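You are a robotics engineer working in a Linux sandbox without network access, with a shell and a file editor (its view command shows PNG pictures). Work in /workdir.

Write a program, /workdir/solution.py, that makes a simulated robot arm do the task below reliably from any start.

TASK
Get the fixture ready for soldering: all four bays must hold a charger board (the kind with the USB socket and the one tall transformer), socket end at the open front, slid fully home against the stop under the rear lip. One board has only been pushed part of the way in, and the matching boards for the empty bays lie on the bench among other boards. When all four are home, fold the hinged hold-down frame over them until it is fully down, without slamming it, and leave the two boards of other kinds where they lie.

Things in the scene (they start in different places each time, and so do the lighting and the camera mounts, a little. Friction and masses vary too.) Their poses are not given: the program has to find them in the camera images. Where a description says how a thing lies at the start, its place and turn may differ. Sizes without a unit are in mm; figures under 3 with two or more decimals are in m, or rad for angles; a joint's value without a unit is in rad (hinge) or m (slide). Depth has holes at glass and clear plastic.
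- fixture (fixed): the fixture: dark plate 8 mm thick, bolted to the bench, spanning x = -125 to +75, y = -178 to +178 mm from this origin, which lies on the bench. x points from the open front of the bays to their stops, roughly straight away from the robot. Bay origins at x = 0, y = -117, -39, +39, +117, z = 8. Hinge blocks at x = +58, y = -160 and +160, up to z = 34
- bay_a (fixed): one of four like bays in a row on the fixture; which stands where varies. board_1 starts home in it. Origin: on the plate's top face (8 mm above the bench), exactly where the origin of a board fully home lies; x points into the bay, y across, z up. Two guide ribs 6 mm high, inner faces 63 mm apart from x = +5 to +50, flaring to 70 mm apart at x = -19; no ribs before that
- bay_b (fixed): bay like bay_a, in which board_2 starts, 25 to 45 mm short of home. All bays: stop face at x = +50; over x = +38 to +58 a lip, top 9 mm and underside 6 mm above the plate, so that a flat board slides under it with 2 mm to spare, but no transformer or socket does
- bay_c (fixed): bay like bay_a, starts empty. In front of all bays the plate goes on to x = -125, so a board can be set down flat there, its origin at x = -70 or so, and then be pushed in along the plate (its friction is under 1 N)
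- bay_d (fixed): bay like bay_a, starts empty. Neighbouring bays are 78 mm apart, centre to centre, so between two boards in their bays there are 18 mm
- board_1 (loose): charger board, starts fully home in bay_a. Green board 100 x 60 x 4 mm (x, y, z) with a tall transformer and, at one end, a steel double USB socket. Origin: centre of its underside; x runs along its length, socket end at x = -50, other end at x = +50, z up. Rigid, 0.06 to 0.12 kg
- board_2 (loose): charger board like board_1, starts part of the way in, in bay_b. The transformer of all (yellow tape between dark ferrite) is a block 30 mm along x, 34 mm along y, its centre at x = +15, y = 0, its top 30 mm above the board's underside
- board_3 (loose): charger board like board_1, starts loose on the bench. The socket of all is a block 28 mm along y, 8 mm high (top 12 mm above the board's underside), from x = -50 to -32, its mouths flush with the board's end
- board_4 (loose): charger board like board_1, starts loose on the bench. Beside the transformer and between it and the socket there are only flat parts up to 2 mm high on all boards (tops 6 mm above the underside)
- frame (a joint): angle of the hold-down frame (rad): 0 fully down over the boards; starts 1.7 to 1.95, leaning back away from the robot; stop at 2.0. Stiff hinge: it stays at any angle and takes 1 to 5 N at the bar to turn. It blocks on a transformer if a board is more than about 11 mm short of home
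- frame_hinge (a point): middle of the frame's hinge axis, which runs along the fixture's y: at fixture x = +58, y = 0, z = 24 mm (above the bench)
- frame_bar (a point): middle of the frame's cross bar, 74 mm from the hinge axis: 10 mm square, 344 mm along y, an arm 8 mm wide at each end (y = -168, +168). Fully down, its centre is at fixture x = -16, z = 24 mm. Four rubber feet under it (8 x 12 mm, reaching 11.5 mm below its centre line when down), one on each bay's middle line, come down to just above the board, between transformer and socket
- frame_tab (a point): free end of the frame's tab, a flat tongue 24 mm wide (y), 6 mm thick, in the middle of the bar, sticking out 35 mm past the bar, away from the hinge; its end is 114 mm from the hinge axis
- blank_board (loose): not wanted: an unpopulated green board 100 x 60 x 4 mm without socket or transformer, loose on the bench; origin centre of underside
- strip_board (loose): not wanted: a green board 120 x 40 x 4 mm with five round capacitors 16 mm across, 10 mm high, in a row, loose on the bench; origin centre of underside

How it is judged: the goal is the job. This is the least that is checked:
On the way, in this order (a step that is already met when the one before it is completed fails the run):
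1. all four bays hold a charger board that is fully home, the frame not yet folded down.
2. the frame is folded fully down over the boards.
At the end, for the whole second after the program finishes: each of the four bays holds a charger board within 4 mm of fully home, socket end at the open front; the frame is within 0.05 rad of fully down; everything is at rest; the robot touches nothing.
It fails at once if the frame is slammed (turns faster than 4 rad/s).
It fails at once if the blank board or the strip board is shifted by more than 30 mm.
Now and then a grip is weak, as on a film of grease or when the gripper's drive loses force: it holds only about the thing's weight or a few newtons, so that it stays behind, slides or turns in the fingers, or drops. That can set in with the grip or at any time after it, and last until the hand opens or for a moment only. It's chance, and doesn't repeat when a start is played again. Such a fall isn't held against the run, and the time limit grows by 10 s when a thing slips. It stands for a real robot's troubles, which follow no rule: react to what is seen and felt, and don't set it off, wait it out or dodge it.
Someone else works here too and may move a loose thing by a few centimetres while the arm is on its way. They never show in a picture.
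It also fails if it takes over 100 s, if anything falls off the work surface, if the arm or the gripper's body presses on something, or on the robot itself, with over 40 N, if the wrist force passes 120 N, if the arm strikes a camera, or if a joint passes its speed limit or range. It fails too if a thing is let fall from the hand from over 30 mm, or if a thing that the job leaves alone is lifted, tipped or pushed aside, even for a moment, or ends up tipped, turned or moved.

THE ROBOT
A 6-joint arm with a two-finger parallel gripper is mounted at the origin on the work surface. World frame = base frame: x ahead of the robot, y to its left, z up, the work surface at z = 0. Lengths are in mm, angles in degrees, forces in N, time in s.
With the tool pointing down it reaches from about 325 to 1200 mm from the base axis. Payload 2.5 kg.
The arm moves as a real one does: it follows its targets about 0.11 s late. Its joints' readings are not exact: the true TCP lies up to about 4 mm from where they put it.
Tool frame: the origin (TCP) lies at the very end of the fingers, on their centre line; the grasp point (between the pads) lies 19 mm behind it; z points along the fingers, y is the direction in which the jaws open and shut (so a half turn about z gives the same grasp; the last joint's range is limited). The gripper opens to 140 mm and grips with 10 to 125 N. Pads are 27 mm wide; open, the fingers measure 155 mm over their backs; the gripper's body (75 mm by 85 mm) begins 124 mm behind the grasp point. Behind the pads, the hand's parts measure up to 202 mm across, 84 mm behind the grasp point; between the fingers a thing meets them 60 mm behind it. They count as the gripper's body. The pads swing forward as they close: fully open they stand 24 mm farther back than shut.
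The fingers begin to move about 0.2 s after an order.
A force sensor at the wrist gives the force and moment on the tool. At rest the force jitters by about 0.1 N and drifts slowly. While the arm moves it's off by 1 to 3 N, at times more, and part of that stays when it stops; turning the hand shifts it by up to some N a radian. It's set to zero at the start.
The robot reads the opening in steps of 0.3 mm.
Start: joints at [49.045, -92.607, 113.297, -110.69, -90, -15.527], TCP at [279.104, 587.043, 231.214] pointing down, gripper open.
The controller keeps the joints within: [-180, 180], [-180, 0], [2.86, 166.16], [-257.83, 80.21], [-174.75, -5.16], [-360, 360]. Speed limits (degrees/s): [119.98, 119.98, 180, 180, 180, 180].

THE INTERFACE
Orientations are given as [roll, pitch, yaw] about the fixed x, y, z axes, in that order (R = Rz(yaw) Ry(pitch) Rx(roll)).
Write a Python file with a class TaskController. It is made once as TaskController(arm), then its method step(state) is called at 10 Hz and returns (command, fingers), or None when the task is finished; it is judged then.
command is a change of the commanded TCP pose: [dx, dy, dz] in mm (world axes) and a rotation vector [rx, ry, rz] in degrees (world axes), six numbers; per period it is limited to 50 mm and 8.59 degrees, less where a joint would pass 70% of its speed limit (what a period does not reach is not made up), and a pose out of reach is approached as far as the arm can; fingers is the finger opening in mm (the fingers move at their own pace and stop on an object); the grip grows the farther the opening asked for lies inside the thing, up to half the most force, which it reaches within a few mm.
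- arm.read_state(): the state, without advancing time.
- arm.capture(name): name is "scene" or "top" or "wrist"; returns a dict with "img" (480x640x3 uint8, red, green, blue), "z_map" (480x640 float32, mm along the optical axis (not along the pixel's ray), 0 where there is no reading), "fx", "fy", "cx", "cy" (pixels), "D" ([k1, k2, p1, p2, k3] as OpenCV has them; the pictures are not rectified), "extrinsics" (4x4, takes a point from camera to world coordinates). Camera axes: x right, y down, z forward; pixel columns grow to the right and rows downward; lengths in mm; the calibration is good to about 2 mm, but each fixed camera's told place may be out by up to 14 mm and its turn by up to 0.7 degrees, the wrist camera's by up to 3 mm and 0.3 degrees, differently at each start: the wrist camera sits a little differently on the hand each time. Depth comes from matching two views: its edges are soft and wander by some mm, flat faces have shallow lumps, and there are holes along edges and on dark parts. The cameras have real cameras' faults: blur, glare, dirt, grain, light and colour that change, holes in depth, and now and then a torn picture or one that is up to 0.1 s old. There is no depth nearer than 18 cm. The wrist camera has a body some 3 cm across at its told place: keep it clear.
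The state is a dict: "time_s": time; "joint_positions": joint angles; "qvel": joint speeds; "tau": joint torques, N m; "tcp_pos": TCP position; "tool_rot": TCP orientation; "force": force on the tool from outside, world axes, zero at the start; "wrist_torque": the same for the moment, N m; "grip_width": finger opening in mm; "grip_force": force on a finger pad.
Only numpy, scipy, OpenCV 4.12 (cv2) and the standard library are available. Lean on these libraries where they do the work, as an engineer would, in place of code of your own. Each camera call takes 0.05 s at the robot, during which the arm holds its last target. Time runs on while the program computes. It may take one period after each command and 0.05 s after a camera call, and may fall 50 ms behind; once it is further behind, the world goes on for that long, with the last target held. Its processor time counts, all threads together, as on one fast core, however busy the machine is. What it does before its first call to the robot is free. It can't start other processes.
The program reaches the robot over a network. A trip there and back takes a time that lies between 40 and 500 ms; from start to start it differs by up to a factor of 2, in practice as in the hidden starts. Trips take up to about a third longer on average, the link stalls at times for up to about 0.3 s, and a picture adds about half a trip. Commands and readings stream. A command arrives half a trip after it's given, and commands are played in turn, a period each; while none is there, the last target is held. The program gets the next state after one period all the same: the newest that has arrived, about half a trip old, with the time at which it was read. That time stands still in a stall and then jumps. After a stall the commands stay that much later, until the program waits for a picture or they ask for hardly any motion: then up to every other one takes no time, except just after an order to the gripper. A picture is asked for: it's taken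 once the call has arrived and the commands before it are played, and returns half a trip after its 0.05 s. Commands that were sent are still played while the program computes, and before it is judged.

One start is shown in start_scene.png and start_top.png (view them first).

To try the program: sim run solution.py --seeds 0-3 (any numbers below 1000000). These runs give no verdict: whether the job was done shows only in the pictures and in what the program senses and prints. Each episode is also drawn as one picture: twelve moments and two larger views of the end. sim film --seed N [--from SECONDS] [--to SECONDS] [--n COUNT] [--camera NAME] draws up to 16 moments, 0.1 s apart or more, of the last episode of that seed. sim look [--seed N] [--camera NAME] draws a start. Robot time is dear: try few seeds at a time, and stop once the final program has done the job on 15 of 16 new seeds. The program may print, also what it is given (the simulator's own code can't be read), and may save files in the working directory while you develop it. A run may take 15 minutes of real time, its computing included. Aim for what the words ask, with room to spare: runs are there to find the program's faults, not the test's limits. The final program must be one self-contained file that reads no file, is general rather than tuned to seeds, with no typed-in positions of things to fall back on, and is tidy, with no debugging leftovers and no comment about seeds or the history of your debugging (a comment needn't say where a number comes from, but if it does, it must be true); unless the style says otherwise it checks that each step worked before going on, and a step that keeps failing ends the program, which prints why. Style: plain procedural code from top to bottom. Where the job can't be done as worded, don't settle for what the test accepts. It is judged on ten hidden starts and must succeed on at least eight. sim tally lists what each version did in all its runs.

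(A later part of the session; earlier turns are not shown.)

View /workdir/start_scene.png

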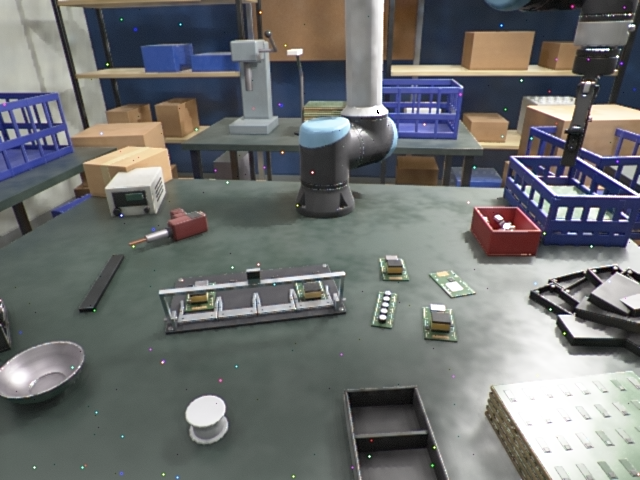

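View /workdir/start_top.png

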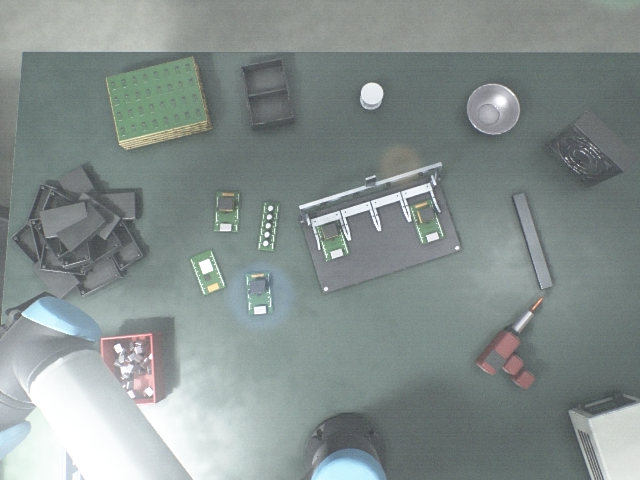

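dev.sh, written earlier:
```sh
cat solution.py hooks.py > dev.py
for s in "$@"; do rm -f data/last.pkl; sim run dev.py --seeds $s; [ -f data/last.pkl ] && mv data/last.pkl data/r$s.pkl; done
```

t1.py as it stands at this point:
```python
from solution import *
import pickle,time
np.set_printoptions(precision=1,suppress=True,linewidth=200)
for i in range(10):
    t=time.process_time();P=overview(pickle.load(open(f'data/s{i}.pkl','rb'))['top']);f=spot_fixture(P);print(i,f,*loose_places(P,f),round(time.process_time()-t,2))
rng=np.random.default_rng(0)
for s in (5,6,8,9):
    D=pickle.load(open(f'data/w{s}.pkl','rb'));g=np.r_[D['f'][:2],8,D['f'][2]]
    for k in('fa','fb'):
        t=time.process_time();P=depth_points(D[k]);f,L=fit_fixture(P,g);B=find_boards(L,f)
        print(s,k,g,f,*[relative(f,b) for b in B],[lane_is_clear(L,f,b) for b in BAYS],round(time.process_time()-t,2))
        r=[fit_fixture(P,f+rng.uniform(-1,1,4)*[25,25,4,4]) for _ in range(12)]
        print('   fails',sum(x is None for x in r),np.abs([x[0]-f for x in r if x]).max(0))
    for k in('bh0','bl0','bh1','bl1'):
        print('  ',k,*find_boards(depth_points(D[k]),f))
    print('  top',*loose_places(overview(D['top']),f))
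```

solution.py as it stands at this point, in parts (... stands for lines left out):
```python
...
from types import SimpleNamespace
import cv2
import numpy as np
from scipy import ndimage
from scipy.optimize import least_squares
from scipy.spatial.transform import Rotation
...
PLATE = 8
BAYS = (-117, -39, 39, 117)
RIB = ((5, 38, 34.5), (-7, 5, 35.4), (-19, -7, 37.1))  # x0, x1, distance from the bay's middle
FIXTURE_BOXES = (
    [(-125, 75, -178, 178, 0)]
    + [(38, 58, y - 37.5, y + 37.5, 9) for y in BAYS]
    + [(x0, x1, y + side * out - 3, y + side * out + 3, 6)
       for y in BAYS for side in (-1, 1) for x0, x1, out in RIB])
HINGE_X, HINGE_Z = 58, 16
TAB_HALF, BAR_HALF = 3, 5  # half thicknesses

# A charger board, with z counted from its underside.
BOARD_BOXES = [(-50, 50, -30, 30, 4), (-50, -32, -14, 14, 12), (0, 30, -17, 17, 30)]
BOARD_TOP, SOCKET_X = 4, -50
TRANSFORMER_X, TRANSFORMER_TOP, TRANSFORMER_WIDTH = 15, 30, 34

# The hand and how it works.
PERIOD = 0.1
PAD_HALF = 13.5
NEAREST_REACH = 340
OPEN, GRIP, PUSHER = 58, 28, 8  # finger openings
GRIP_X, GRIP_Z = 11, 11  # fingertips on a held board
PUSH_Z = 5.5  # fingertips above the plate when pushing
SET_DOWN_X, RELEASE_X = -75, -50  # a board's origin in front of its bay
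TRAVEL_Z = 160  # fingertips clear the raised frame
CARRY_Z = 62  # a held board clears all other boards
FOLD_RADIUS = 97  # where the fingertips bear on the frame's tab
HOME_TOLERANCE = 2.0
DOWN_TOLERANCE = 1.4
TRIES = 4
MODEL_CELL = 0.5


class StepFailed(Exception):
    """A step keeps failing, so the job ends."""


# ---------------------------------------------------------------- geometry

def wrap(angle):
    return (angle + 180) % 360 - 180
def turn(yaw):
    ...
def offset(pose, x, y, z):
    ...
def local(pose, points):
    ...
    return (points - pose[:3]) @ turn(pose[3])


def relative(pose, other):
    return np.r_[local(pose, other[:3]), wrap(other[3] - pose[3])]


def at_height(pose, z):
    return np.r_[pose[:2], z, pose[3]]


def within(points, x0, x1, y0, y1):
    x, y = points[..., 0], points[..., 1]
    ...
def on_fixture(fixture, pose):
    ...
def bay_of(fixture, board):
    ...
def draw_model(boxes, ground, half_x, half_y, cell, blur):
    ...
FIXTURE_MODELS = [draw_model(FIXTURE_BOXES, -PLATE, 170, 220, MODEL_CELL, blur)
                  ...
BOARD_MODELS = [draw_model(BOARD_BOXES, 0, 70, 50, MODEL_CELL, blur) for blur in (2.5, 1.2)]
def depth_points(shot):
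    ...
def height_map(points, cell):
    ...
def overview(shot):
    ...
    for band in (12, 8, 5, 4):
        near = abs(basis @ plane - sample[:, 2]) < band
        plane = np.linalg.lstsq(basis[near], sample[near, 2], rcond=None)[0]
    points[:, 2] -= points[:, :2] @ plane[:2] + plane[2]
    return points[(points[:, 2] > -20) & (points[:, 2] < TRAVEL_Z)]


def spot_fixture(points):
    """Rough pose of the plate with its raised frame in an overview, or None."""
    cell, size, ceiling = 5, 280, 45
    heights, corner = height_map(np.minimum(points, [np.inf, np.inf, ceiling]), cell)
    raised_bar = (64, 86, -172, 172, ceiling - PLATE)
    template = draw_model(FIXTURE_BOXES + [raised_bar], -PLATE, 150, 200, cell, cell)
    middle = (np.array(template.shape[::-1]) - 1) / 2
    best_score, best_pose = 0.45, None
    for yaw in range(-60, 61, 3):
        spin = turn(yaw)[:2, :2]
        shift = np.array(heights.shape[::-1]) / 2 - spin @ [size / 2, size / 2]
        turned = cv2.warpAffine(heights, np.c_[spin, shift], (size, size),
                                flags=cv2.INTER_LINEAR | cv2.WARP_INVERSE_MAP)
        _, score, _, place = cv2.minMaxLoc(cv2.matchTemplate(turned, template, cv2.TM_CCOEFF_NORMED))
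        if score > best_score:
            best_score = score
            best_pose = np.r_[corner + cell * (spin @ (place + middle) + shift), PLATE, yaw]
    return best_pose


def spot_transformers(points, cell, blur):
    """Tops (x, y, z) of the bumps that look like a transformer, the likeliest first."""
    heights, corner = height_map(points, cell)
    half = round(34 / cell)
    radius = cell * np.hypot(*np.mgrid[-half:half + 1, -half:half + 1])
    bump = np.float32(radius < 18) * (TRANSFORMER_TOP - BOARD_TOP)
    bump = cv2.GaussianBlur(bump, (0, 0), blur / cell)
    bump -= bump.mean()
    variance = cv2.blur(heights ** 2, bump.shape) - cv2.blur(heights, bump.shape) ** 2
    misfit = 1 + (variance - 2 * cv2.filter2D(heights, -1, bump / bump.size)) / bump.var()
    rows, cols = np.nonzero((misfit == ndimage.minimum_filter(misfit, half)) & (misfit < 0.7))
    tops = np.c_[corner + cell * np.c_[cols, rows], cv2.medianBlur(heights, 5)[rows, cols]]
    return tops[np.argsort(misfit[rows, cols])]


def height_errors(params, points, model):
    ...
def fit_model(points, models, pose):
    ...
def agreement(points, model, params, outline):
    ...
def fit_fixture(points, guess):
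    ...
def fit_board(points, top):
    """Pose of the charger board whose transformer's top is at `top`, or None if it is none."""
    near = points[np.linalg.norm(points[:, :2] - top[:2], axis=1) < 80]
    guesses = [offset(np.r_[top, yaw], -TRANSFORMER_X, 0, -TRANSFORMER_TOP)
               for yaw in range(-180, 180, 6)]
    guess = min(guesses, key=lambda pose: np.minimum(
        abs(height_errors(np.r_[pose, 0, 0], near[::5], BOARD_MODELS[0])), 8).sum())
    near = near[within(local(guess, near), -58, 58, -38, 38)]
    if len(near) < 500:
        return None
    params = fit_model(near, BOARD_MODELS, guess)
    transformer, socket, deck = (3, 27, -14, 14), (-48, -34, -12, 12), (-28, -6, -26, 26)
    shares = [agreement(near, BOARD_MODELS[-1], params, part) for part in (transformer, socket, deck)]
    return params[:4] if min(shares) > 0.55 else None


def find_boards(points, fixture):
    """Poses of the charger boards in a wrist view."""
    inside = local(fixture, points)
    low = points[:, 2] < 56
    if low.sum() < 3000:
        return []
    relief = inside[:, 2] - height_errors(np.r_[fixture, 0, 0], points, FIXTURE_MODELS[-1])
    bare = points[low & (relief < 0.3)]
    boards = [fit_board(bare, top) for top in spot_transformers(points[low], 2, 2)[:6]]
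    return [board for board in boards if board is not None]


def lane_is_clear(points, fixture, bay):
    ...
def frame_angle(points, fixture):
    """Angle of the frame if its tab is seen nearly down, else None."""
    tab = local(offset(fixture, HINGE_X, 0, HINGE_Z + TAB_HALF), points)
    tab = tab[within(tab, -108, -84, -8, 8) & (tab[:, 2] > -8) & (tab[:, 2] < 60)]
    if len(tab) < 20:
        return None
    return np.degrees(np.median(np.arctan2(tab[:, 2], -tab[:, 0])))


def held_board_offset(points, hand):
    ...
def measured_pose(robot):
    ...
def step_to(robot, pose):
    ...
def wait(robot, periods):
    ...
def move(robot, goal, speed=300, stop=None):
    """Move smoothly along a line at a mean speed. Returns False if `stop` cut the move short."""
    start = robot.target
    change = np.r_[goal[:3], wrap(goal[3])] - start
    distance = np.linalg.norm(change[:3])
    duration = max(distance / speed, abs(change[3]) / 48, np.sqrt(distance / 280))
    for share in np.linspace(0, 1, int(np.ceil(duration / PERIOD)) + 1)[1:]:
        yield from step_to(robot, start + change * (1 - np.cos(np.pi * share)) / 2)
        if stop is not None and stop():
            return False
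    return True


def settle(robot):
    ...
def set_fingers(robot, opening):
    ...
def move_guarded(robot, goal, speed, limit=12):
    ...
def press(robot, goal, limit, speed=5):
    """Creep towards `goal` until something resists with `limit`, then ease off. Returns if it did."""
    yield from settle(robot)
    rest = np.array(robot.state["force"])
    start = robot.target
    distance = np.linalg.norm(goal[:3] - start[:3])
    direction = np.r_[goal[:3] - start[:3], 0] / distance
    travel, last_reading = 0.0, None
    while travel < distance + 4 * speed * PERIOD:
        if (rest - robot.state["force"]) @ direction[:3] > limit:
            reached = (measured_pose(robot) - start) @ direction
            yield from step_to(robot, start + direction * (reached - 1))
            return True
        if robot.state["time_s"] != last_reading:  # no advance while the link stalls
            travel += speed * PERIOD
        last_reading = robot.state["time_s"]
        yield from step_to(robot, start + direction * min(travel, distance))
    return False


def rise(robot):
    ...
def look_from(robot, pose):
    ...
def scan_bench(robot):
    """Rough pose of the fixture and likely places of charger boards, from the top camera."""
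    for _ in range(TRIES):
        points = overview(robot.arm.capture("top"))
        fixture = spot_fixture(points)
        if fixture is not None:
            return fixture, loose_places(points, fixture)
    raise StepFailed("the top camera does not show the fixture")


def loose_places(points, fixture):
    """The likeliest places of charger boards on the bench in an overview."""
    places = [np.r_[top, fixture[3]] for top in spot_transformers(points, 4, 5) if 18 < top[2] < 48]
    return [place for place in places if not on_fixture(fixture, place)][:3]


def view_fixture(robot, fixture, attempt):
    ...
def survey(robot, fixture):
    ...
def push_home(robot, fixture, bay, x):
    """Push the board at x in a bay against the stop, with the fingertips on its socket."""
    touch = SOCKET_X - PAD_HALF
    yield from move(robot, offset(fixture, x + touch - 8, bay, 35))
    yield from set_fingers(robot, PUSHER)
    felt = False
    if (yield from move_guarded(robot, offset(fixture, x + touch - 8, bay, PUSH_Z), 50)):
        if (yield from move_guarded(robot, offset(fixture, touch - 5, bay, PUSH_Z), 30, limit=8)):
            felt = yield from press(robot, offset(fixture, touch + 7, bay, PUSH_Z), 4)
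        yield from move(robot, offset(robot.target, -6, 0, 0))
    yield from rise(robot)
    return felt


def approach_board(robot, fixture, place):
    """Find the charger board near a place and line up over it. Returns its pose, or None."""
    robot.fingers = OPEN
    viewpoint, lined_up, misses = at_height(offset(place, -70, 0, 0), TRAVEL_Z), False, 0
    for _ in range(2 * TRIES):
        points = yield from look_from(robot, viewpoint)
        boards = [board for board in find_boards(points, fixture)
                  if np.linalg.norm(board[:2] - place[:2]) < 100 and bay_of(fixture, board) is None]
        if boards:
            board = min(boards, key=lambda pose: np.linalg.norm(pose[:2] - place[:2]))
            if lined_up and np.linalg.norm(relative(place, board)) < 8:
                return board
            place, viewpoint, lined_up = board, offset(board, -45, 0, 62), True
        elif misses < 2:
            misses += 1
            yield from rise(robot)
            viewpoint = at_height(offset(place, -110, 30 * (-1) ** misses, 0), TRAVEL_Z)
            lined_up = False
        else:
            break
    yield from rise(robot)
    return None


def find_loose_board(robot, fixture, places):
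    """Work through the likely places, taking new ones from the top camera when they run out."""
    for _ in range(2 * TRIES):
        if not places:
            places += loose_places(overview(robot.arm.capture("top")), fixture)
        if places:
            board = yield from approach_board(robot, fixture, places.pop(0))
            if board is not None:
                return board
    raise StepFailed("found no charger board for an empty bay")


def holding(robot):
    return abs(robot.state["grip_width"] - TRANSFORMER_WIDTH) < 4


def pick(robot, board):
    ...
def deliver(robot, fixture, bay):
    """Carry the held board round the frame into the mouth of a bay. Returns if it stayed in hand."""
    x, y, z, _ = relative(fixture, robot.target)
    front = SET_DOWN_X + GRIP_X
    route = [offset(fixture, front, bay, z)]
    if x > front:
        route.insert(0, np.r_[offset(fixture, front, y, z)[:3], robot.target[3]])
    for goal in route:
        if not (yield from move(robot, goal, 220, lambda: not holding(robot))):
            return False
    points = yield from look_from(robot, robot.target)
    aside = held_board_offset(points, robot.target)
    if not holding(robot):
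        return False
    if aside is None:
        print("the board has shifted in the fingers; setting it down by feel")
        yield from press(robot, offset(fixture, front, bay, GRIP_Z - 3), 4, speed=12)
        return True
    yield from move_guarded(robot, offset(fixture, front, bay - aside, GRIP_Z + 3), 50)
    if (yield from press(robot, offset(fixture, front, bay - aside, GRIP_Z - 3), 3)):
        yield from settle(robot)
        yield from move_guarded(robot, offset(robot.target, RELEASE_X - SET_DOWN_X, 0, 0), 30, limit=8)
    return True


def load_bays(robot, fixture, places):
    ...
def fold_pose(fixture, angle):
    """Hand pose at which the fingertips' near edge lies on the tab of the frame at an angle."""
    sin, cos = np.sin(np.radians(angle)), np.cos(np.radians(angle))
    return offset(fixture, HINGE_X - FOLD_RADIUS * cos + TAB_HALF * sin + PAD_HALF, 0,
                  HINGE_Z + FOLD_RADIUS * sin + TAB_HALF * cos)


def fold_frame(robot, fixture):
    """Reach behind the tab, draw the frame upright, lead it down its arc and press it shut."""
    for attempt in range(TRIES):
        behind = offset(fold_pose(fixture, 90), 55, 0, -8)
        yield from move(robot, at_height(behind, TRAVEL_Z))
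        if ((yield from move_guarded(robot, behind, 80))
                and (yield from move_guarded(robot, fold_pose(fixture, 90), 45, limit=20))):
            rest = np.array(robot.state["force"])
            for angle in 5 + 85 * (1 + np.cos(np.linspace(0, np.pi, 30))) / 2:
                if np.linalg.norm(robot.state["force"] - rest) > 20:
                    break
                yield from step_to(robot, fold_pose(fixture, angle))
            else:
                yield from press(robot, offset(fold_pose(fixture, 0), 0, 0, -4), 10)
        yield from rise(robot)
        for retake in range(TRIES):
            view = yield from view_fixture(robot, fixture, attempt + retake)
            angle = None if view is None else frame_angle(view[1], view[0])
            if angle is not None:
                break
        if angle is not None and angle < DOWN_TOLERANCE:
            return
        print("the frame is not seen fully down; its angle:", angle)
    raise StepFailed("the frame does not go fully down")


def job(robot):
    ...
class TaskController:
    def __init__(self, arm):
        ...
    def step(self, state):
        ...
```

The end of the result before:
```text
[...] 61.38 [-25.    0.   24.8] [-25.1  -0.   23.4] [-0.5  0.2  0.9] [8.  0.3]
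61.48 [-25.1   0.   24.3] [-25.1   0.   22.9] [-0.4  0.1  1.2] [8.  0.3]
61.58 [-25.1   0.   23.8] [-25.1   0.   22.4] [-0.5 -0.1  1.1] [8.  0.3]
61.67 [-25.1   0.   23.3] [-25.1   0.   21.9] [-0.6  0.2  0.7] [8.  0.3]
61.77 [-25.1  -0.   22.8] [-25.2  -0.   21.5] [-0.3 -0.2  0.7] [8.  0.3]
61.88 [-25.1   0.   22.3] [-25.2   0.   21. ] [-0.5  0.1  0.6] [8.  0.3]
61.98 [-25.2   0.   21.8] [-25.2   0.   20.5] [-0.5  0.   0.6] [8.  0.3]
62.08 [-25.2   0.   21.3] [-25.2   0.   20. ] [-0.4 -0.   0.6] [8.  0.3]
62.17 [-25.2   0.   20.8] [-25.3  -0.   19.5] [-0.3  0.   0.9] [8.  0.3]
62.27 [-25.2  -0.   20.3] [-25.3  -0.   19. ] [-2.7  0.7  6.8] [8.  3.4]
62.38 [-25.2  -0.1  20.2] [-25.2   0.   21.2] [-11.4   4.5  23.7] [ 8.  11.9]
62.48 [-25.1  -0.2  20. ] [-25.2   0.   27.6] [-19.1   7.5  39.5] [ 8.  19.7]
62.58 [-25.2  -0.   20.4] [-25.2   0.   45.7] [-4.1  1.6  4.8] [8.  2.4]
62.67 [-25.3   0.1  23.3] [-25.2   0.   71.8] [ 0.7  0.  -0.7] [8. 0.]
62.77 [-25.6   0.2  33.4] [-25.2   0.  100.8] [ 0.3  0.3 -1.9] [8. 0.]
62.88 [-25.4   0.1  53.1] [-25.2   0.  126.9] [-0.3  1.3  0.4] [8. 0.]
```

```bash
cd /workdir; cat > t2.py <<'E'
import pickle,sys
from solution import *
np.set_printoptions(precision=1,suppress=True,linewidth=200)
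L=pickle.load(open(f'data/r3.pkl','rb'))
f=[e[2][0] for e in L['ev'] if e[1]=='survey'][-1]
f,P=fit_fixture(depth_points(L['shots'][-1]),f);Q=local(f,P)
for y0,y1 in((-8,8),(25,55),(-130,-100)):
    print([(x,round(float(np.median(Q[within(Q,x-1,x+1,y0,y1),2])),1)) for x in range(-60,-4,2)])
for y in range(-150,151,30):
    z=Q[within(Q,-20,-12,y-15,y+15),2];print(y,len(z),np.percentile(z,[25,50,75,90]))
r=[]
for c in L['shots']:
    if 18<c['t']<19.5 or 40<c['t']<41.5:
        h=cv2.applyColorMap(np.clip((c['z_map']-190)*2.5,0,255).astype('u1'),cv2.COLORMAP_TURBO);h[c['z_map']==0]=0
        r.append(np.hstack([c['img'][...,::-1],h]))
        n=local(offset(c['target'], -GRIP_X, 0, -GRIP_Z), depth_points(c));n = n[within(n, 35, 46, -40, 40) & (abs(n[:, 2] - BOARD_TOP) < 5)];print(len(n),np.median(n[:,2]),np.percentile(n[:,1],[2,98]))
cv2.imwrite('m.png',np.vstack(r))
E
python3 t2.py 2>/dev/null
```

View /workdir/m.png

```text
[(-60, 3.8), (-58, 11.4), (-56, 19.1), (-54, 21.0), (-52, 21.9), (-50, 21.5), (-48, 21.8), (-46, 21.7), (-44, 21.7), (-42, 21.4), (-40, 21.4), (-38, 21.6), (-36, 21.4), (-34, 21.0), (-32, 20.4), (-30, 20.4), (-28, 20.2), (-26, 20.5), (-24, 20.4), (-22, 20.2), (-20, 19.9), (-18, 21.0), (-16, 20.5), (-14, 20.6), (-12, 20.0), (-10, 13.2), (-8, 6.2), (-6, 4.6)]
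[(-60, -0.1), (-58, -0.3), (-56, -0.3), (-54, 0.4), (-52, 3.4), (-50, 8.4), (-48, 11.4), (-46, 11.4), (-44, 11.6), (-42, 11.2), (-40, 11.4), (-38, 11.5), (-36, 11.4), (-34, 10.9), (-32, 8.4), (-30, 4.7), (-28, 3.7), (-26, 3.7), (-24, 3.7), (-22, 8.1), (-20, 20.1), (-18, 20.7), (-16, 20.5), (-14, 20.3), (-12, 19.6), (-10, 7.0), (-8, 4.3), (-6, 4.4)]
[(-60, 0.2), (-58, -0.2), (-56, 0.1), (-54, 0.3), (-52, 1.0), (-50, 6.8), (-48, 11.0), (-46, 11.4), (-44, 11.6), (-42, 12.0), (-40, 11.7), (-38, 11.6), (-36, 11.6), (-34, 11.5), (-32, 7.4), (-30, 4.9), (-28, 3.8), (-26, 4.0), (-24, 4.3), (-22, 7.2), (-20, 19.6), (-18, 20.7), (-16, 20.9), (-14, 20.5), (-12, 16.9), (-10, 5.0), (-8, 3.7), (-6, 3.8)]
-150 181 [19.2 20.1 20.7 21.3]
-120 183 [19.8 20.4 21.1 21.7]
-90 181 [19.7 20.3 20.8 21.3]
-60 187 [19.9 20.5 21.  21.6]
-30 182 [19.7 20.3 20.9 21.3]
0 197 [19.8 20.2 20.9 21.4]
30 186 [19.6 20.3 20.8 21.4]
60 173 [19.8 20.4 21.  21.7]
90 175 [19.9 20.4 21.1 21.5]
120 179 [19.8 20.3 20.9 21.4]
150 181 [18.9 19.9 20.6 21.2]
1003 3.5571383108042482 [-28.3  28.4]
1035 3.668854465151469 [-28.3  28.5]
```

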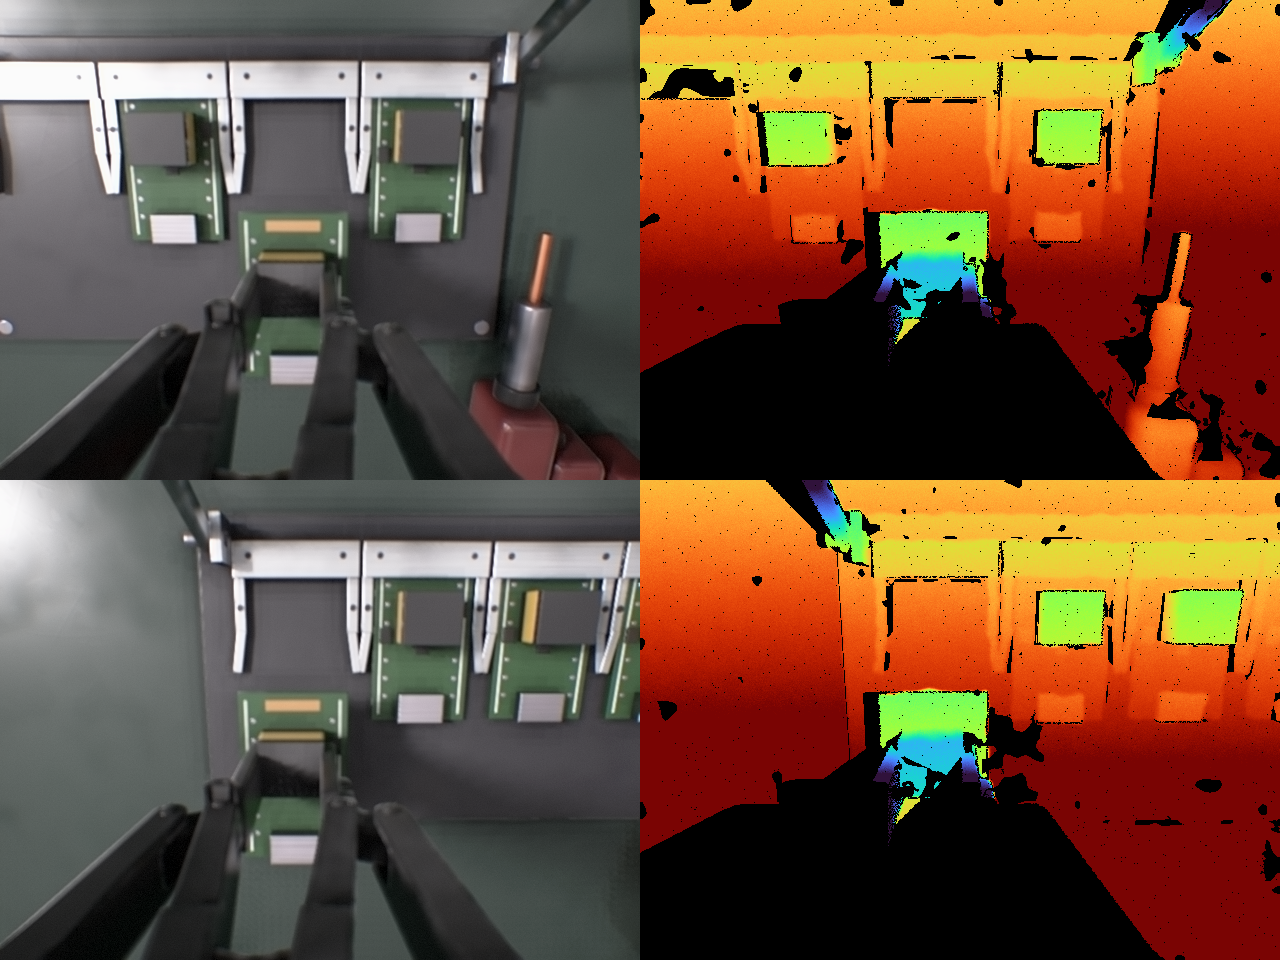

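```bash
cd /workdir; cat > ed.py <<'E'
def edit(*pairs):
    s=open('/workdir/solution.py').read()
    for a,b in pairs:
        assert s.count(a)==1,(s.count(a),a)
        s=s.replace(a,b)
    open('/workdir/solution.py','w').write(s)
E
python3 - <<'E'
from ed import edit
edit(("TAB_HALF, BAR_HALF = 3, 5  # half thicknesses","BAR_RADIUS = 74\nFRAME_BACK = 5  # from the frame's centre plane to the back of its bar and tab"),
("58, 28, 8  #","58, 22, 8  #"),
("cell, size, ceiling = 5, 280, 45","cell, ceiling = 5, 45"),
("    raised_bar = (","    size = int(np.hypot(*heights.shape))\n    raised_bar = ("),
('''    """Angle of the frame if its tab is seen nearly down, else None."""
    tab = local(offset(fixture, HINGE_X, 0, HINGE_Z + TAB_HALF), points)
    tab = tab[within(tab, -108, -84, -8, 8) & (tab[:, 2] > -8) & (tab[:, 2] < 60)]
    if len(tab) < 20:
        return None
    return np.degrees(np.median(np.arctan2(tab[:, 2], -tab[:, 0])))
''','''    """Angle of a lowered frame, from the back of its cross bar. None if the bar is not seen."""
    x, y, z = local(offset(fixture, HINGE_X, 0, HINGE_Z + FRAME_BACK), points).T
    bar = (abs(np.hypot(x, z) - BAR_RADIUS) < 3) & (abs(y) < 150) & (z > -6)
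    return np.degrees(np.median(np.arctan2(z[bar], -x[bar]))) if bar.sum() > 300 else None
'''),
("return abs(robot.state[\"grip_width\"] - TRANSFORMER_WIDTH) < 4","return GRIP + 3 < robot.state[\"grip_width\"] < TRANSFORMER_WIDTH + 4"),
("TAB_HALF * sin","FRAME_BACK * sin"),("TAB_HALF * cos","FRAME_BACK * cos"),
("5 + 85 * (1","3.5 + 86.5 * (1"),
("0, 0, -4), 10)","0, 0, -5), 6, speed=3)"),
("GRIP_Z + 3), 50)","GRIP_Z + 4.5), 50)"),
("touch - 5, bay","touch - 6, bay"),
)
E
OMP_NUM_THREADS=1 python3 t1.py | head -10; bash dev.sh 0 1 2 4
```

```text
0 [-265.2  555.1    8.    18. ] [629.4  94.6  39.8  18. ] [657.4  10.6  33.7  18. ] [453.4 418.6  30.5  18. ] 0.14
1 [1328.7  518.8    8.    -9. ] [547.   85.9  35.2  -9. ] [543.  445.9  26.5  -9. ] [623.  -54.1  37.5  -9. ] 0.14
2 [-287.2  407.     8.    21. ] [411.9 198.3  30.4  21. ] [615.9 -49.7  38.9  21. ] [567.9  22.3  39.3  21. ] 0.14
3 [1316.8  449.4    8.    -9. ] [368.3 272.9  26.6  -9. ] [ 572.3 -219.1   39.1   -9. ] [548.3 384.9  29.1  -9. ] 0.14
4 [1268.8  247.7    8.   -30. ] [ 469.8 -149.8   35.9  -30. ] [381.8 370.2  28.6 -30. ] [513.8 -73.8  40.6 -30. ] 0.14
5 [1302.2  532.9    8.    -6. ] [573.  332.3  29.   -6. ] [545.  -63.7  39.7  -6. ] [581.   92.3  35.4  -6. ] 0.14
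6 [-271.8  175.     8.    30. ] [550.1  78.6  36.3  30. ] [418.1 350.6  27.3  30. ] [598.1 346.6  26.4  30. ] 0.14
7 [1295.   317.5    8.    -9. ] [ 531.3 -152.    37.7   -9. ] [511.3   4.   39.9  -9. ] [519.3 312.   29.   -9. ] 0.14
8 [1279.6  357.     8.    -6. ] [ 610.3 -152.3   36.2   -6. ] [402.3 271.7  26.3  -6. ] [618.3   7.7  35.1  -6. ] 0.14
9 [1320.9  391.7    8.    -9. ] [528.5 454.9  29.6  -9. ] [ 588.5 -129.1   36.2   -9. ] [588.5  30.9  35.1  -9. ] 0.13
seed 0: ran (10.99 s, 0.67 s of it while the program computed)
  peaks (forces smoothed over 0.04 s; joint_speed as a share of its limit): {'wrist_N': 1.53, 'joint_speed': 0.44}
  printed:
      0.0 scan_bench [-265.2  555.1    8.    18. ] [array([629.4,  94.6,  39.8,  18. ]), array([657.4,  10.6,  33.7,  18. ]), array([453.4, 418.6,  30.5,  18. ])]
    giving up: cannot make out what lies in the fixture's bays
seed 0 drawn, picture: /workdir/pics/film_16_0.png
1 run
seed 1: ran (20.07 s, 0.43 s of it while the program computed)
  peaks (forces smoothed over 0.04 s; joint_speed as a share of its limit): {'wrist_N': 2.12, 'joint_speed': 0.66}
  printed:
      0.0 scan_bench [1328.7  518.8    8.    -9. ] [array([547. ,  85.9,  35.2,  -9. ]), array([543. , 445.9,  26.5,  -9. ]), array([623. , -54.1,  37.5,  -9. ])]
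    giving up: cannot make out what lies in the fixture's bays
seed 1 drawn, picture: /workdir/pics/film_17_1.png
1 run
seed 2: ran (11.93 s, 0.75 s of it while the program computed)
  peaks (forces smoothed over 0.04 s; joint_speed as a share of its limit): {'wrist_N': 1.54, 'joint_speed': 0.45}
  printed:
      0.0 scan_bench [-287.2  407.     8.    21. ] [array([411.9, 198.3,  30.4,  21. ]), array([615.9, -49.7,  38.9,  21. ]), array([567.9,  22.3,  39.3,  21. ])]
    giving up: cannot make out what lies in the fixture's bays
seed 2 drawn, picture: /workdir/pics/film_18_2.png
1 run
seed 4: ran (12.32 s, 0.15 s of it while the program computed)
  peaks (forces smoothed over 0.04 s; joint_speed as a share of its limit): {'wrist_N': 1.59, 'joint_speed': 0.51}
  printed:
      0.0 scan_bench [1268.8  247.7    8.   -30. ] [array([ 469.8, -149.8,   35.9,  -30. ]), array([381.8, 370.2,  28.6, -30. ]), array([513.8, -73.8,  40.6, -30. ])]
    giving up: cannot make out what lies in the fixture's bays
seed 4 drawn, picture: /workdir/pics/film_19_4.png
1 run
```

```bash
cd /workdir; python3 - <<'E'
from ed import edit
edit(('''def spot_fixture(points):''','''def misfit_map(heights, template):
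    """How badly a template fits at each cell, on any level: 0 is perfect, 1 is flat ground."""
    template = template - template.mean()
    window = template.shape[::-1]
    variance = cv2.blur(heights ** 2, window) - cv2.blur(heights, window) ** 2
    return 1 + (variance - 2 * cv2.filter2D(heights, -1, template / template.size)) / template.var()


def spot_fixture(points):'''),
('''    middle = (np.array(template.shape[::-1]) - 1) / 2
    best_score, best_pose = 0.45, None''','''    best_misfit, best_pose = 0.8, None'''),
('''        _, score, _, place = cv2.minMaxLoc(cv2.matchTemplate(turned, template, cv2.TM_CCOEFF_NORMED))
        if score > best_score:
            best_score = score
            best_pose = np.r_[corner + cell * (spin @ (place + middle) + shift), PLATE, yaw]
''','''        misfit, _, place, _ = cv2.minMaxLoc(misfit_map(turned, template))
        if misfit < best_misfit:
            best_misfit = misfit
            best_pose = np.r_[corner + cell * (spin @ place + shift), PLATE, yaw]
'''),
('''    bump = cv2.GaussianBlur(bump, (0, 0), blur / cell)
    bump -= bump.mean()
    variance = cv2.blur(heights ** 2, bump.shape) - cv2.blur(heights, bump.shape) ** 2
    misfit = 1 + (variance - 2 * cv2.filter2D(heights, -1, bump / bump.size)) / bump.var()
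''','''    misfit = misfit_map(heights, cv2.GaussianBlur(bump, (0, 0), blur / cell))
'''),
("raised_bar = (64, 86, -172, 172, ceiling - PLATE)","raised_bar = (76, 104, -176, 176, ceiling - PLATE)  # with the smear of its depth edge"))
E
OMP_NUM_THREADS=1 python3 t1.py 2>&1| head -10
sed 's/^    return best_pose/    print(round(best_misfit,2),end=" ");return best_pose/; s/^    return tops\[np/    print(np.sort(misfit[rows,cols]).round(2)[:9]);return tops[np/' solution.py > tmpsol.py; python3 -c "
from tmpsol import *
import pickle
for i in range(10):
    P=overview(pickle.load(open(f'data/s{i}.pkl','rb'))['top2']);loose_places(P,spot_fixture(P))"
```

```text
0 [634.4 -32.9   8.   -3. ] [453.4 418.6  30.5  -3. ] [625.4 358.6  29.2  -3. ] [961.4 246.6  25.8  -3. ] 0.39
1 [581.4  55.9   8.   18. ] [543.  445.9  26.5  18. ] [503.  309.9  27.8  18. ] 0.42
2 [587.8 -14.2   8.    3. ] [411.9 198.3  30.4   3. ] [631.9 262.3  28.2   3. ] 0.4
3 [ 559.6 -258.6    8.   -15. ] [368.3 272.9  26.6 -15. ] [548.3 384.9  29.1 -15. ] 0.44
4 [504.3 -28.1   8.   -3. ] [381.8 370.2  28.6  -3. ] [629.8 242.2  28.8  -3. ] [817.8 154.2  21.3  -3. ] 0.44
5 [564.  -27.4   8.    3. ] [573.  332.3  29.    3. ] [549.  476.3  30.1   3. ] [889.  152.3  25.7   3. ] 0.43
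6 [594.8 -33.8   8.    9. ] [418.1 350.6  27.3   9. ] [598.1 346.6  26.4   9. ] 0.41
7 [533.4 -27.5   8.   -6. ] [519.3 312.   29.   -6. ] [675.3 244.   25.3  -6. ] [819.3 152.   29.3  -6. ] 0.42
8 [611.5 -31.4   8.    9. ] [402.3 271.7  26.3   9. ] [546.3 271.7  29.9   9. ] 0.44
9 [595.  -87.9   8.    9. ] [528.5 454.9  29.6   9. ] [656.5 282.9  30.    9. ] [968.5 258.9  25.2   9. ] 0.47
0.59 [0.16 0.19 0.2  0.22 0.52 0.54 0.57 0.6  0.63]
0.58 [0.18 0.2  0.21 0.26 0.48 0.53 0.58 0.6  0.61]
0.53 [0.17 0.17 0.24 0.26 0.51 0.6  0.6  0.61 0.62]
0.8 [0.19 0.2  0.27 0.28 0.55 0.57 0.61 0.61 0.62]
Traceback (most recent call last):
  File "<string>", line 5, in <module>
    P=overview(pickle.load(open(f'data/s{i}.pkl','rb'))['top2']);loose_places(P,spot_fixture(P))
                                                                 ~~~~~~~~~~~~^^^^^^^^^^^^^^^^^^^
  File "/workdir/tmpsol.py", line 403, in loose_places
    places = [np.r_[top, fixture[3]] for top in spot_transformers(points, 4, 5) if 18 < top[2] < 48]
                         ~~~~~~~^^^
TypeError: 'NoneType' object is not subscriptable
```

```bash
cd /workdir; cat > t3.py <<'E'
from solution import *
import pickle
np.set_printoptions(precision=2,suppress=True,linewidth=220)
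PP=[overview(pickle.load(open(f'data/s{i}.pkl','rb'))[k]) for i in range(10) for k in('top','top2')]
def run(points,ceiling,bar,hx,hy,blur,cell=6):
    heights, corner = height_map(np.minimum(points, [np.inf, np.inf, ceiling]), cell)
    heights=cv2.GaussianBlur(heights,(0,0),blur/cell)
    size = int(np.hypot(*heights.shape))
    template = draw_model(FIXTURE_BOXES + [(*bar,-176,176,ceiling-8)], -PLATE, hx, hy, cell, np.hypot(blur,5))
    R=[]
    for yaw in range(-60, 61, 3):
        spin = turn(yaw)[:2, :2]
        shift = np.array(heights.shape[::-1]) / 2 - spin @ [size / 2, size / 2]
        m=misfit_map(cv2.warpAffine(heights, np.c_[spin, shift], (size, size),flags=cv2.INTER_LINEAR | cv2.WARP_INVERSE_MAP),template)
        for k in range(2):
            v,_,p,_=cv2.minMaxLoc(m);R.append([v,*(corner + cell * (spin @ p + shift)),yaw]);cv2.circle(m,p,15,9,-1)
    R=np.array(R);b=R[R[:,0].argmin()];o=R[np.linalg.norm(R[:,1:3]-b[1:3],axis=1)>80][:,0].min()
    return np.r_[b,o]
for a in [(45,(76,104),150,204,1),(45,(76,100),150,204,8),(20,(74,100),150,204,8),(14,(74,100),150,204,8),(14,(74,100),150,204,5),(26,(74,100),150,204,8)]:
    r=np.array([run(P,*a) for P in PP]);print(a);print(r[:,0]);print(r[:,4]);print(*(r[[6,7,10,12,16,18],1:4]-[[542.6,-240.9,-13.8],[542.6,-240.9,-13.8],[570.2,-28.3,1.8],[596.5,-35.3,8.3],[606,-23.4,10.9],[577,-96.5,9.3]]).round())
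E
OMP_NUM_THREADS=1 python3 t3.py
```

```text
(45, (76, 104), 150, 204, 1)
[0.72 0.69 0.48 0.64 0.57 0.62 0.82 0.89 0.57 0.57 0.59 0.47 0.47 0.46 0.63 0.58 0.58 0.56 0.62 0.59]
[0.75 0.78 0.91 0.91 0.9  0.89 0.9  0.89 0.89 0.87 0.83 0.85 0.86 0.86 0.93 0.9  0.84 0.9  0.9  0.9 ]
[ 18. -21.   2.] [ 18. -23.  -1.] [-6. -0. -2.] [1. 2. 1.] [  8. -11.   1.] [23.  7. -0.]
(45, (76, 100), 150, 204, 8)
[0.49 0.45 0.3  0.44 0.43 0.46 0.65 0.72 0.47 0.43 0.43 0.34 0.33 0.32 0.45 0.42 0.41 0.41 0.48 0.45]
[0.7  0.73 0.85 0.82 0.85 0.85 0.87 0.83 0.88 0.8  0.83 0.83 0.85 0.83 0.88 0.85 0.78 0.87 0.84 0.87]
[ 18. -21.   2.] [ 18. -23.  -1.] [-10.  -2.   1.] [1. 2. 1.] [  5. -12.  -2.] [23.  7. -0.]
(20, (74, 100), 150, 204, 8)
[0.4  0.37 0.42 0.46 0.36 0.38 0.66 0.68 0.5  0.5  0.36 0.3  0.31 0.3  0.39 0.35 0.4  0.41 0.51 0.47]
[0.78 0.81 0.83 0.84 0.86 0.81 0.89 0.89 0.86 0.88 0.85 0.83 0.86 0.84 0.9  0.87 0.86 0.83 0.85 0.85]
[ 25. -16.   2.] [ 21. -21.   2.] [2. 4. 1.] [7. 2. 1.] [ 11. -11.  -2.] [28. 14. -0.]
(14, (74, 100), 150, 204, 8)
[0.31 0.28 0.36 0.37 0.27 0.3  0.52 0.53 0.43 0.42 0.25 0.24 0.25 0.23 0.28 0.26 0.33 0.35 0.41 0.4 ]
[0.81 0.82 0.8  0.83 0.81 0.76 0.87 0.87 0.84 0.87 0.83 0.84 0.86 0.82 0.88 0.85 0.83 0.82 0.85 0.83]
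[ 19. -15.   2.] [ 22. -16.   2.] [2. 4. 1.] [7. 2. 1.] [ 14. -10.   1.] [21. 17.  3.]
(14, (74, 100), 150, 204, 5)
[0.36 0.33 0.43 0.44 0.32 0.34 0.59 0.59 0.5  0.48 0.3  0.29 0.29 0.28 0.34 0.31 0.38 0.4  0.47 0.46]
[0.85 0.86 0.81 0.84 0.85 0.8  0.88 0.88 0.85 0.88 0.85 0.86 0.87 0.83 0.89 0.86 0.87 0.87 0.86 0.84]
[21. -9.  2.] [ 21. -11.  -1.] [2. 4. 1.] [7. 2. 1.] [10. -5. -2.] [28. 14. -0.]
(26, (74, 100), 150, 204, 8)
[0.44 0.42 0.4  0.48 0.41 0.43 0.7  0.73 0.52 0.51 0.4  0.33 0.33 0.33 0.44 0.39 0.42 0.43 0.53 0.49]
[0.71 0.74 0.85 0.87 0.85 0.85 0.9  0.85 0.89 0.9  0.86 0.84 0.87 0.87 0.91 0.9  0.86 0.85 0.85 0.87]
[ 25. -16.   2.] [ 21. -21.   2.] [-4. -2.  1.] [7. 2. 1.] [ 11. -11.  -2.] [28. 14. -0.]
```

```bash
cd /workdir; python3 - <<'E'
from ed import edit
edit(("cell, ceiling = 5, 45","cell, ceiling = 6, 14  # the low ceiling keeps tall clutter from outweighing the plate"),
("    size = int(np.hypot(*heights.shape))\n","    heights = cv2.GaussianBlur(heights, (0, 0), 8 / cell)\n    size = int(np.hypot(*heights.shape))\n"),
("(76, 104, -176","(74, 100, -176"),("150, 200, cell, cell)","150, 204, cell, 9.5)"),("best_pose = 0.8, None","best_pose = 0.75, None"),
("def spot_transformers(points, cell, blur):","def spot_transformers(points, cell, blur, limit):"),
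("(misfit < 0.7))","(misfit < limit))"),
("spot_transformers(points[low], 2, 2)","spot_transformers(points[low], 2, 2, DOUBTFUL)"),
("MODEL_CELL = 0.5\n","\n# Vision.\nMODEL_CELL = 0.5\nCONVINCING, DOUBTFUL = 0.42, 0.7  # misfits of a transformer-like bump\n"),
("loose_places(points, fixture)\n    raise","loose_places(points, fixture, CONVINCING)\n    raise"),
("def loose_places(points, fixture):","def loose_places(points, fixture, limit):"),
('''    places = [np.r_[top, fixture[3]] for top in spot_transformers(points, 4, 5) if 18 < top[2] < 48]
    return [place for place in places if not on_fixture(fixture, place)][:3]''','''    places = [np.r_[top, fixture[3]] for top in spot_transformers(points, 4, 5, limit)]
    return [place for place in places if 18 < place[2] < 48 and not on_fixture(fixture, place)]'''),
('''    for _ in range(2 * TRIES):
        if not places:
            places += loose_places(overview(robot.arm.capture("top")), fixture)
        if places:
            board = yield from approach_board(robot, fixture, places.pop(0))
''','''    tried = []
    for attempt in range(2 * TRIES):
        if not places:
            if attempt > 0:  # the arm may be hiding the board
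                aside = offset(fixture, -90, 150 * (-1) ** attempt, 0)
                yield from move(robot, at_height(aside, TRAVEL_Z))
            seen = loose_places(overview(robot.arm.capture("top")), fixture, DOUBTFUL)
            places += [new for new in seen if all(distance(new, old) > 25 for old in tried)][:1]
        if places:
            tried.append(places.pop(0))
            board = yield from approach_board(robot, fixture, tried[-1])
'''),
("def at_height(",'def distance(pose, other):\n    """Horizontal distance."""\n    return np.linalg.norm(pose[..., :2] - other[:2], axis=-1)\n\n\ndef at_height('),
("np.linalg.norm(points[:, :2] - top[:2], axis=1) < 80","distance(points, top) < 80"),
("np.linalg.norm(board[:2] - place[:2]) < 100","distance(board, place) < 100"),
("np.linalg.norm(pose[:2] - place[:2]))","distance(pose, place))"),
('''    distance = np.linalg.norm(change[:3])
    duration = max(distance / speed, abs(change[3]) / 48, np.sqrt(distance / 280))''','''    length = np.linalg.norm(change[:3])
    duration = max(length / speed, abs(change[3]) / 48, np.sqrt(length / 280))'''),
('''    distance = np.linalg.norm(goal[:3] - start[:3])
    direction = np.r_[goal[:3] - start[:3], 0] / distance''','''    length = np.linalg.norm(goal[:3] - start[:3])
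    direction = np.r_[goal[:3] - start[:3], 0] / length'''),
("travel < distance +","travel < length +"),("min(travel, distance)","min(travel, length)"),
)
E
sed -i 's/loose_places(P,f)/loose_places(P,f,CONVINCING)/; s/\]),f))/]),f,CONVINCING))/; s/\[25,25,4,4\]/[42,35,4,5]/' t1.py;  OMP_NUM_THREADS=1 python3 t1.py | grep -v '   b[hl]'
```

```text
0 [640.6 -26.7   8.   -3. ] [453.4 418.6  30.5  -3. ] [625.4 358.6  29.2  -3. ] 0.3
1 [585.3  52.4   8.   18. ] [543.  445.9  26.5  18. ] [503.  309.9  27.8  18. ] 0.3
2 [598.9 -16.6   8.    3. ] [411.9 198.3  30.4   3. ] [631.9 262.3  28.2   3. ] 0.31
3 [ 562.  -255.5    8.   -12. ] [368.3 272.9  26.6 -12. ] [548.3 384.9  29.1 -12. ] 0.3
4 [510.7 -29.9   8.   -3. ] [381.8 370.2  28.6  -3. ] [629.8 242.2  28.8  -3. ] 0.3
5 [572.3 -23.9   8.    3. ] [573.  332.3  29.    3. ] [549.  476.3  30.1   3. ] 0.29
6 [603.5 -32.9   8.    9. ] [418.1 350.6  27.3   9. ] [598.1 346.6  26.4   9. ] 0.29
7 [536.9 -32.9   8.   -6. ] [519.3 312.   29.   -6. ] [675.3 244.   25.3  -6. ] 0.29
8 [620.4 -33.3   8.   12. ] [402.3 271.7  26.3  12. ] [546.3 271.7  29.9  12. ] 0.31
9 [598.5 -79.8   8.   12. ] [528.5 454.9  29.6  12. ] [656.5 282.9  30.   12. ] 0.3
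5 fa [576.3 -26.3   8.    3. ] [570.2 -28.3   7.4   1.7] [-40.6 -38.5   0.    0. ] [ -0.9 115.7  -0.1  -0.6] [np.True_, np.False_, np.True_, np.False_] 0.3
   fails 0 [0.3 0.3 0.  0.1]
5 fb [576.3 -26.3   8.    3. ] [571.  -28.3   7.3   1.9] [-41.1 -38.4  -0.    0.3] [ -0.3 117.1  -0.1   0.7] [np.True_, np.False_, np.True_, np.False_] 0.28
   fails 0 [0.4 0.2 0.  0.2]
Traceback (most recent call last):
  File "/workdir/t1.py", line 15, in <module>
    print('  ',k,*find_boards(depth_points(D[k]),f,CONVINCING))
                  ~~~~~~~~~~~^^^^^^^^^^^^^^^^^^^^^^^^^^^^^^^^^
TypeError: find_boards() takes 2 positional arguments but 3 were given
```

```bash
cd /workdir; sed -i 's/D\[k\]),f,CONVINCING/D[k]),f/' t1.py;  OMP_NUM_THREADS=1 python3 t1.py | grep -E 'fails|top' && bash dev.sh 0 1
```

```text
   fails 0 [0.3 0.3 0.  0.1]
   fails 0 [0.4 0.2 0.  0.2]
  top [552.9 475.1  28.4   1.9] [572.9 335.1  29.6   1.9]
   fails 0 [0.3 0.2 0.  0.1]
   fails 0 [0.3 0.3 0.1 0.1]
  top [597.7 348.7  25.9   8.2] [421.7 352.7  28.4   8.2]
   fails 0 [0.3 0.2 0.1 0.1]
   fails 1 [0.2 0.2 0.1 0.1]
  top [412.  282.5  28.5  10.8] [544.  274.5  26.1  10.8]
   fails 0 [0.4 0.3 0.1 0.1]
   fails 0 [0.4 0.4 0.  0.1]
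  top [636.6 267.7  30.8   9.2] [532.6 451.7  31.1   9.2]
seed 0: ran (68.2 s, 3.23 s of it while the program computed)
  peaks (forces smoothed over 0.04 s; joint_speed as a share of its limit): {'wrist_N': 39.52, 'joint_speed': 0.44}
  printed:
      0.0 scan_bench [640.6 -26.7   8.   -3. ] [array([453.4, 418.6,  30.5,  -3. ]), array([625.4, 358.6,  29.2,  -3. ])]
      5.4 survey [621.6 -29.4   8.1  -1.9] {39: -1.2, 117: -25.4} [-117, -39] []
     10.5 press True to goal 4.49 F [-12.9  -0.4  14.1]
     14.4 approach_board [427.  408.7   0.5  14.5]
     17.3 pick True
     20.2 held_board_offset -0.51
     22.4 press True to goal 3.73 F [-1.1  0.4 11.1]
     23.5 deliver True
     25.7 survey [621.3 -29.    8.1  -1.8] {39: -0.8, -117: -50.3, 117: 0.3} [-39] []
     31.8 press True to goal 5.03 F [-17.    1.6  17.4]
     37.2 approach_board [601.6 337.7   0.5  62.1]
     40.0 pick True
     42.6 held_board_offset -0.68
     45.0 press True to goal 3.55 F [-1.9  0.5 17.4]
     46.2 deliver True
     48.4 survey [621.3 -29.    8.1  -1.8] {-39: -50.5, 39: -0.9, -117: 0.3, 117: -0.0} [] []
     54.3 press True to goal 4.78 F [-12.6   0.3  14.1]
     56.1 survey [621.  -28.7   8.2  -1.9] {-39: 0.2, -117: 0.8, 117: 0.7, 39: -0.5} [] []
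     65.1 press True to goal 4.6 F [-9.1  1.4 19. ]
     66.7 frame_angle -0.39
    done: four boards are home and the frame is down
seed 0 drawn, picture: /workdir/pics/film_20_0.png
1 run
seed 1: ran (62.95 s, 3.02 s of it while the program computed)
  peaks (forces smoothed over 0.04 s; joint_speed as a share of its limit): {'wrist_N': 25.5, 'joint_speed': 0.53}
  printed:
      0.0 scan_bench [585.3  52.4   8.   18. ] [array([543. , 445.9,  26.5,  18. ]), array([503. , 309.9,  27.8,  18. ])]
      2.7 survey [581.1  31.8   7.1  18.4] {39: -34.5, -117: -0.7} [-39, 117] []
      8.0 press True to goal 4.99 F [-15.1  -3.8  15.8]
     12.0 approach_board [542.2 417.5  -0.3  36. ]
     14.9 pick True
     17.9 held_board_offset 2.41
     20.1 press True to goal 3.77 F [-2.7  0.7 12.4]
     21.2 deliver True
     23.3 survey [581.   32.1   7.   18.4] {-39: -50.6, 39: 0.1, -117: -0.6} [117] []
     29.1 press True to goal 5.02 F [-15.3  -3.5  14.7]
     33.0 approach_board [496.5 295.5  -0.2 -20.5]
     36.0 pick True
     37.8 held_board_offset 2.44
     39.9 press True to goal 4.03 F [-3.1  0.2 12.7]
     41.0 deliver True
     43.3 survey [580.9  31.8   7.1  18.4] {-39: 0.0, -117: -0.6, 39: 0.0, 117: -51.7} [] []
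     49.3 press True to goal 4.54 F [-17.1  -4.9  19.1]
     51.3 survey [580.7  31.3   7.1  18.5] {-39: 0.4, -117: -0.5, 39: 0.4, 117: 0.5} [] []
     60.0 press True to goal 5.61 F [-12.6   1.3  24.2]
     61.5 frame_angle -0.31
    done: four boards are home and the frame is down
seed 1 drawn, picture: /workdir/pics/film_21_1.png
1 run
```

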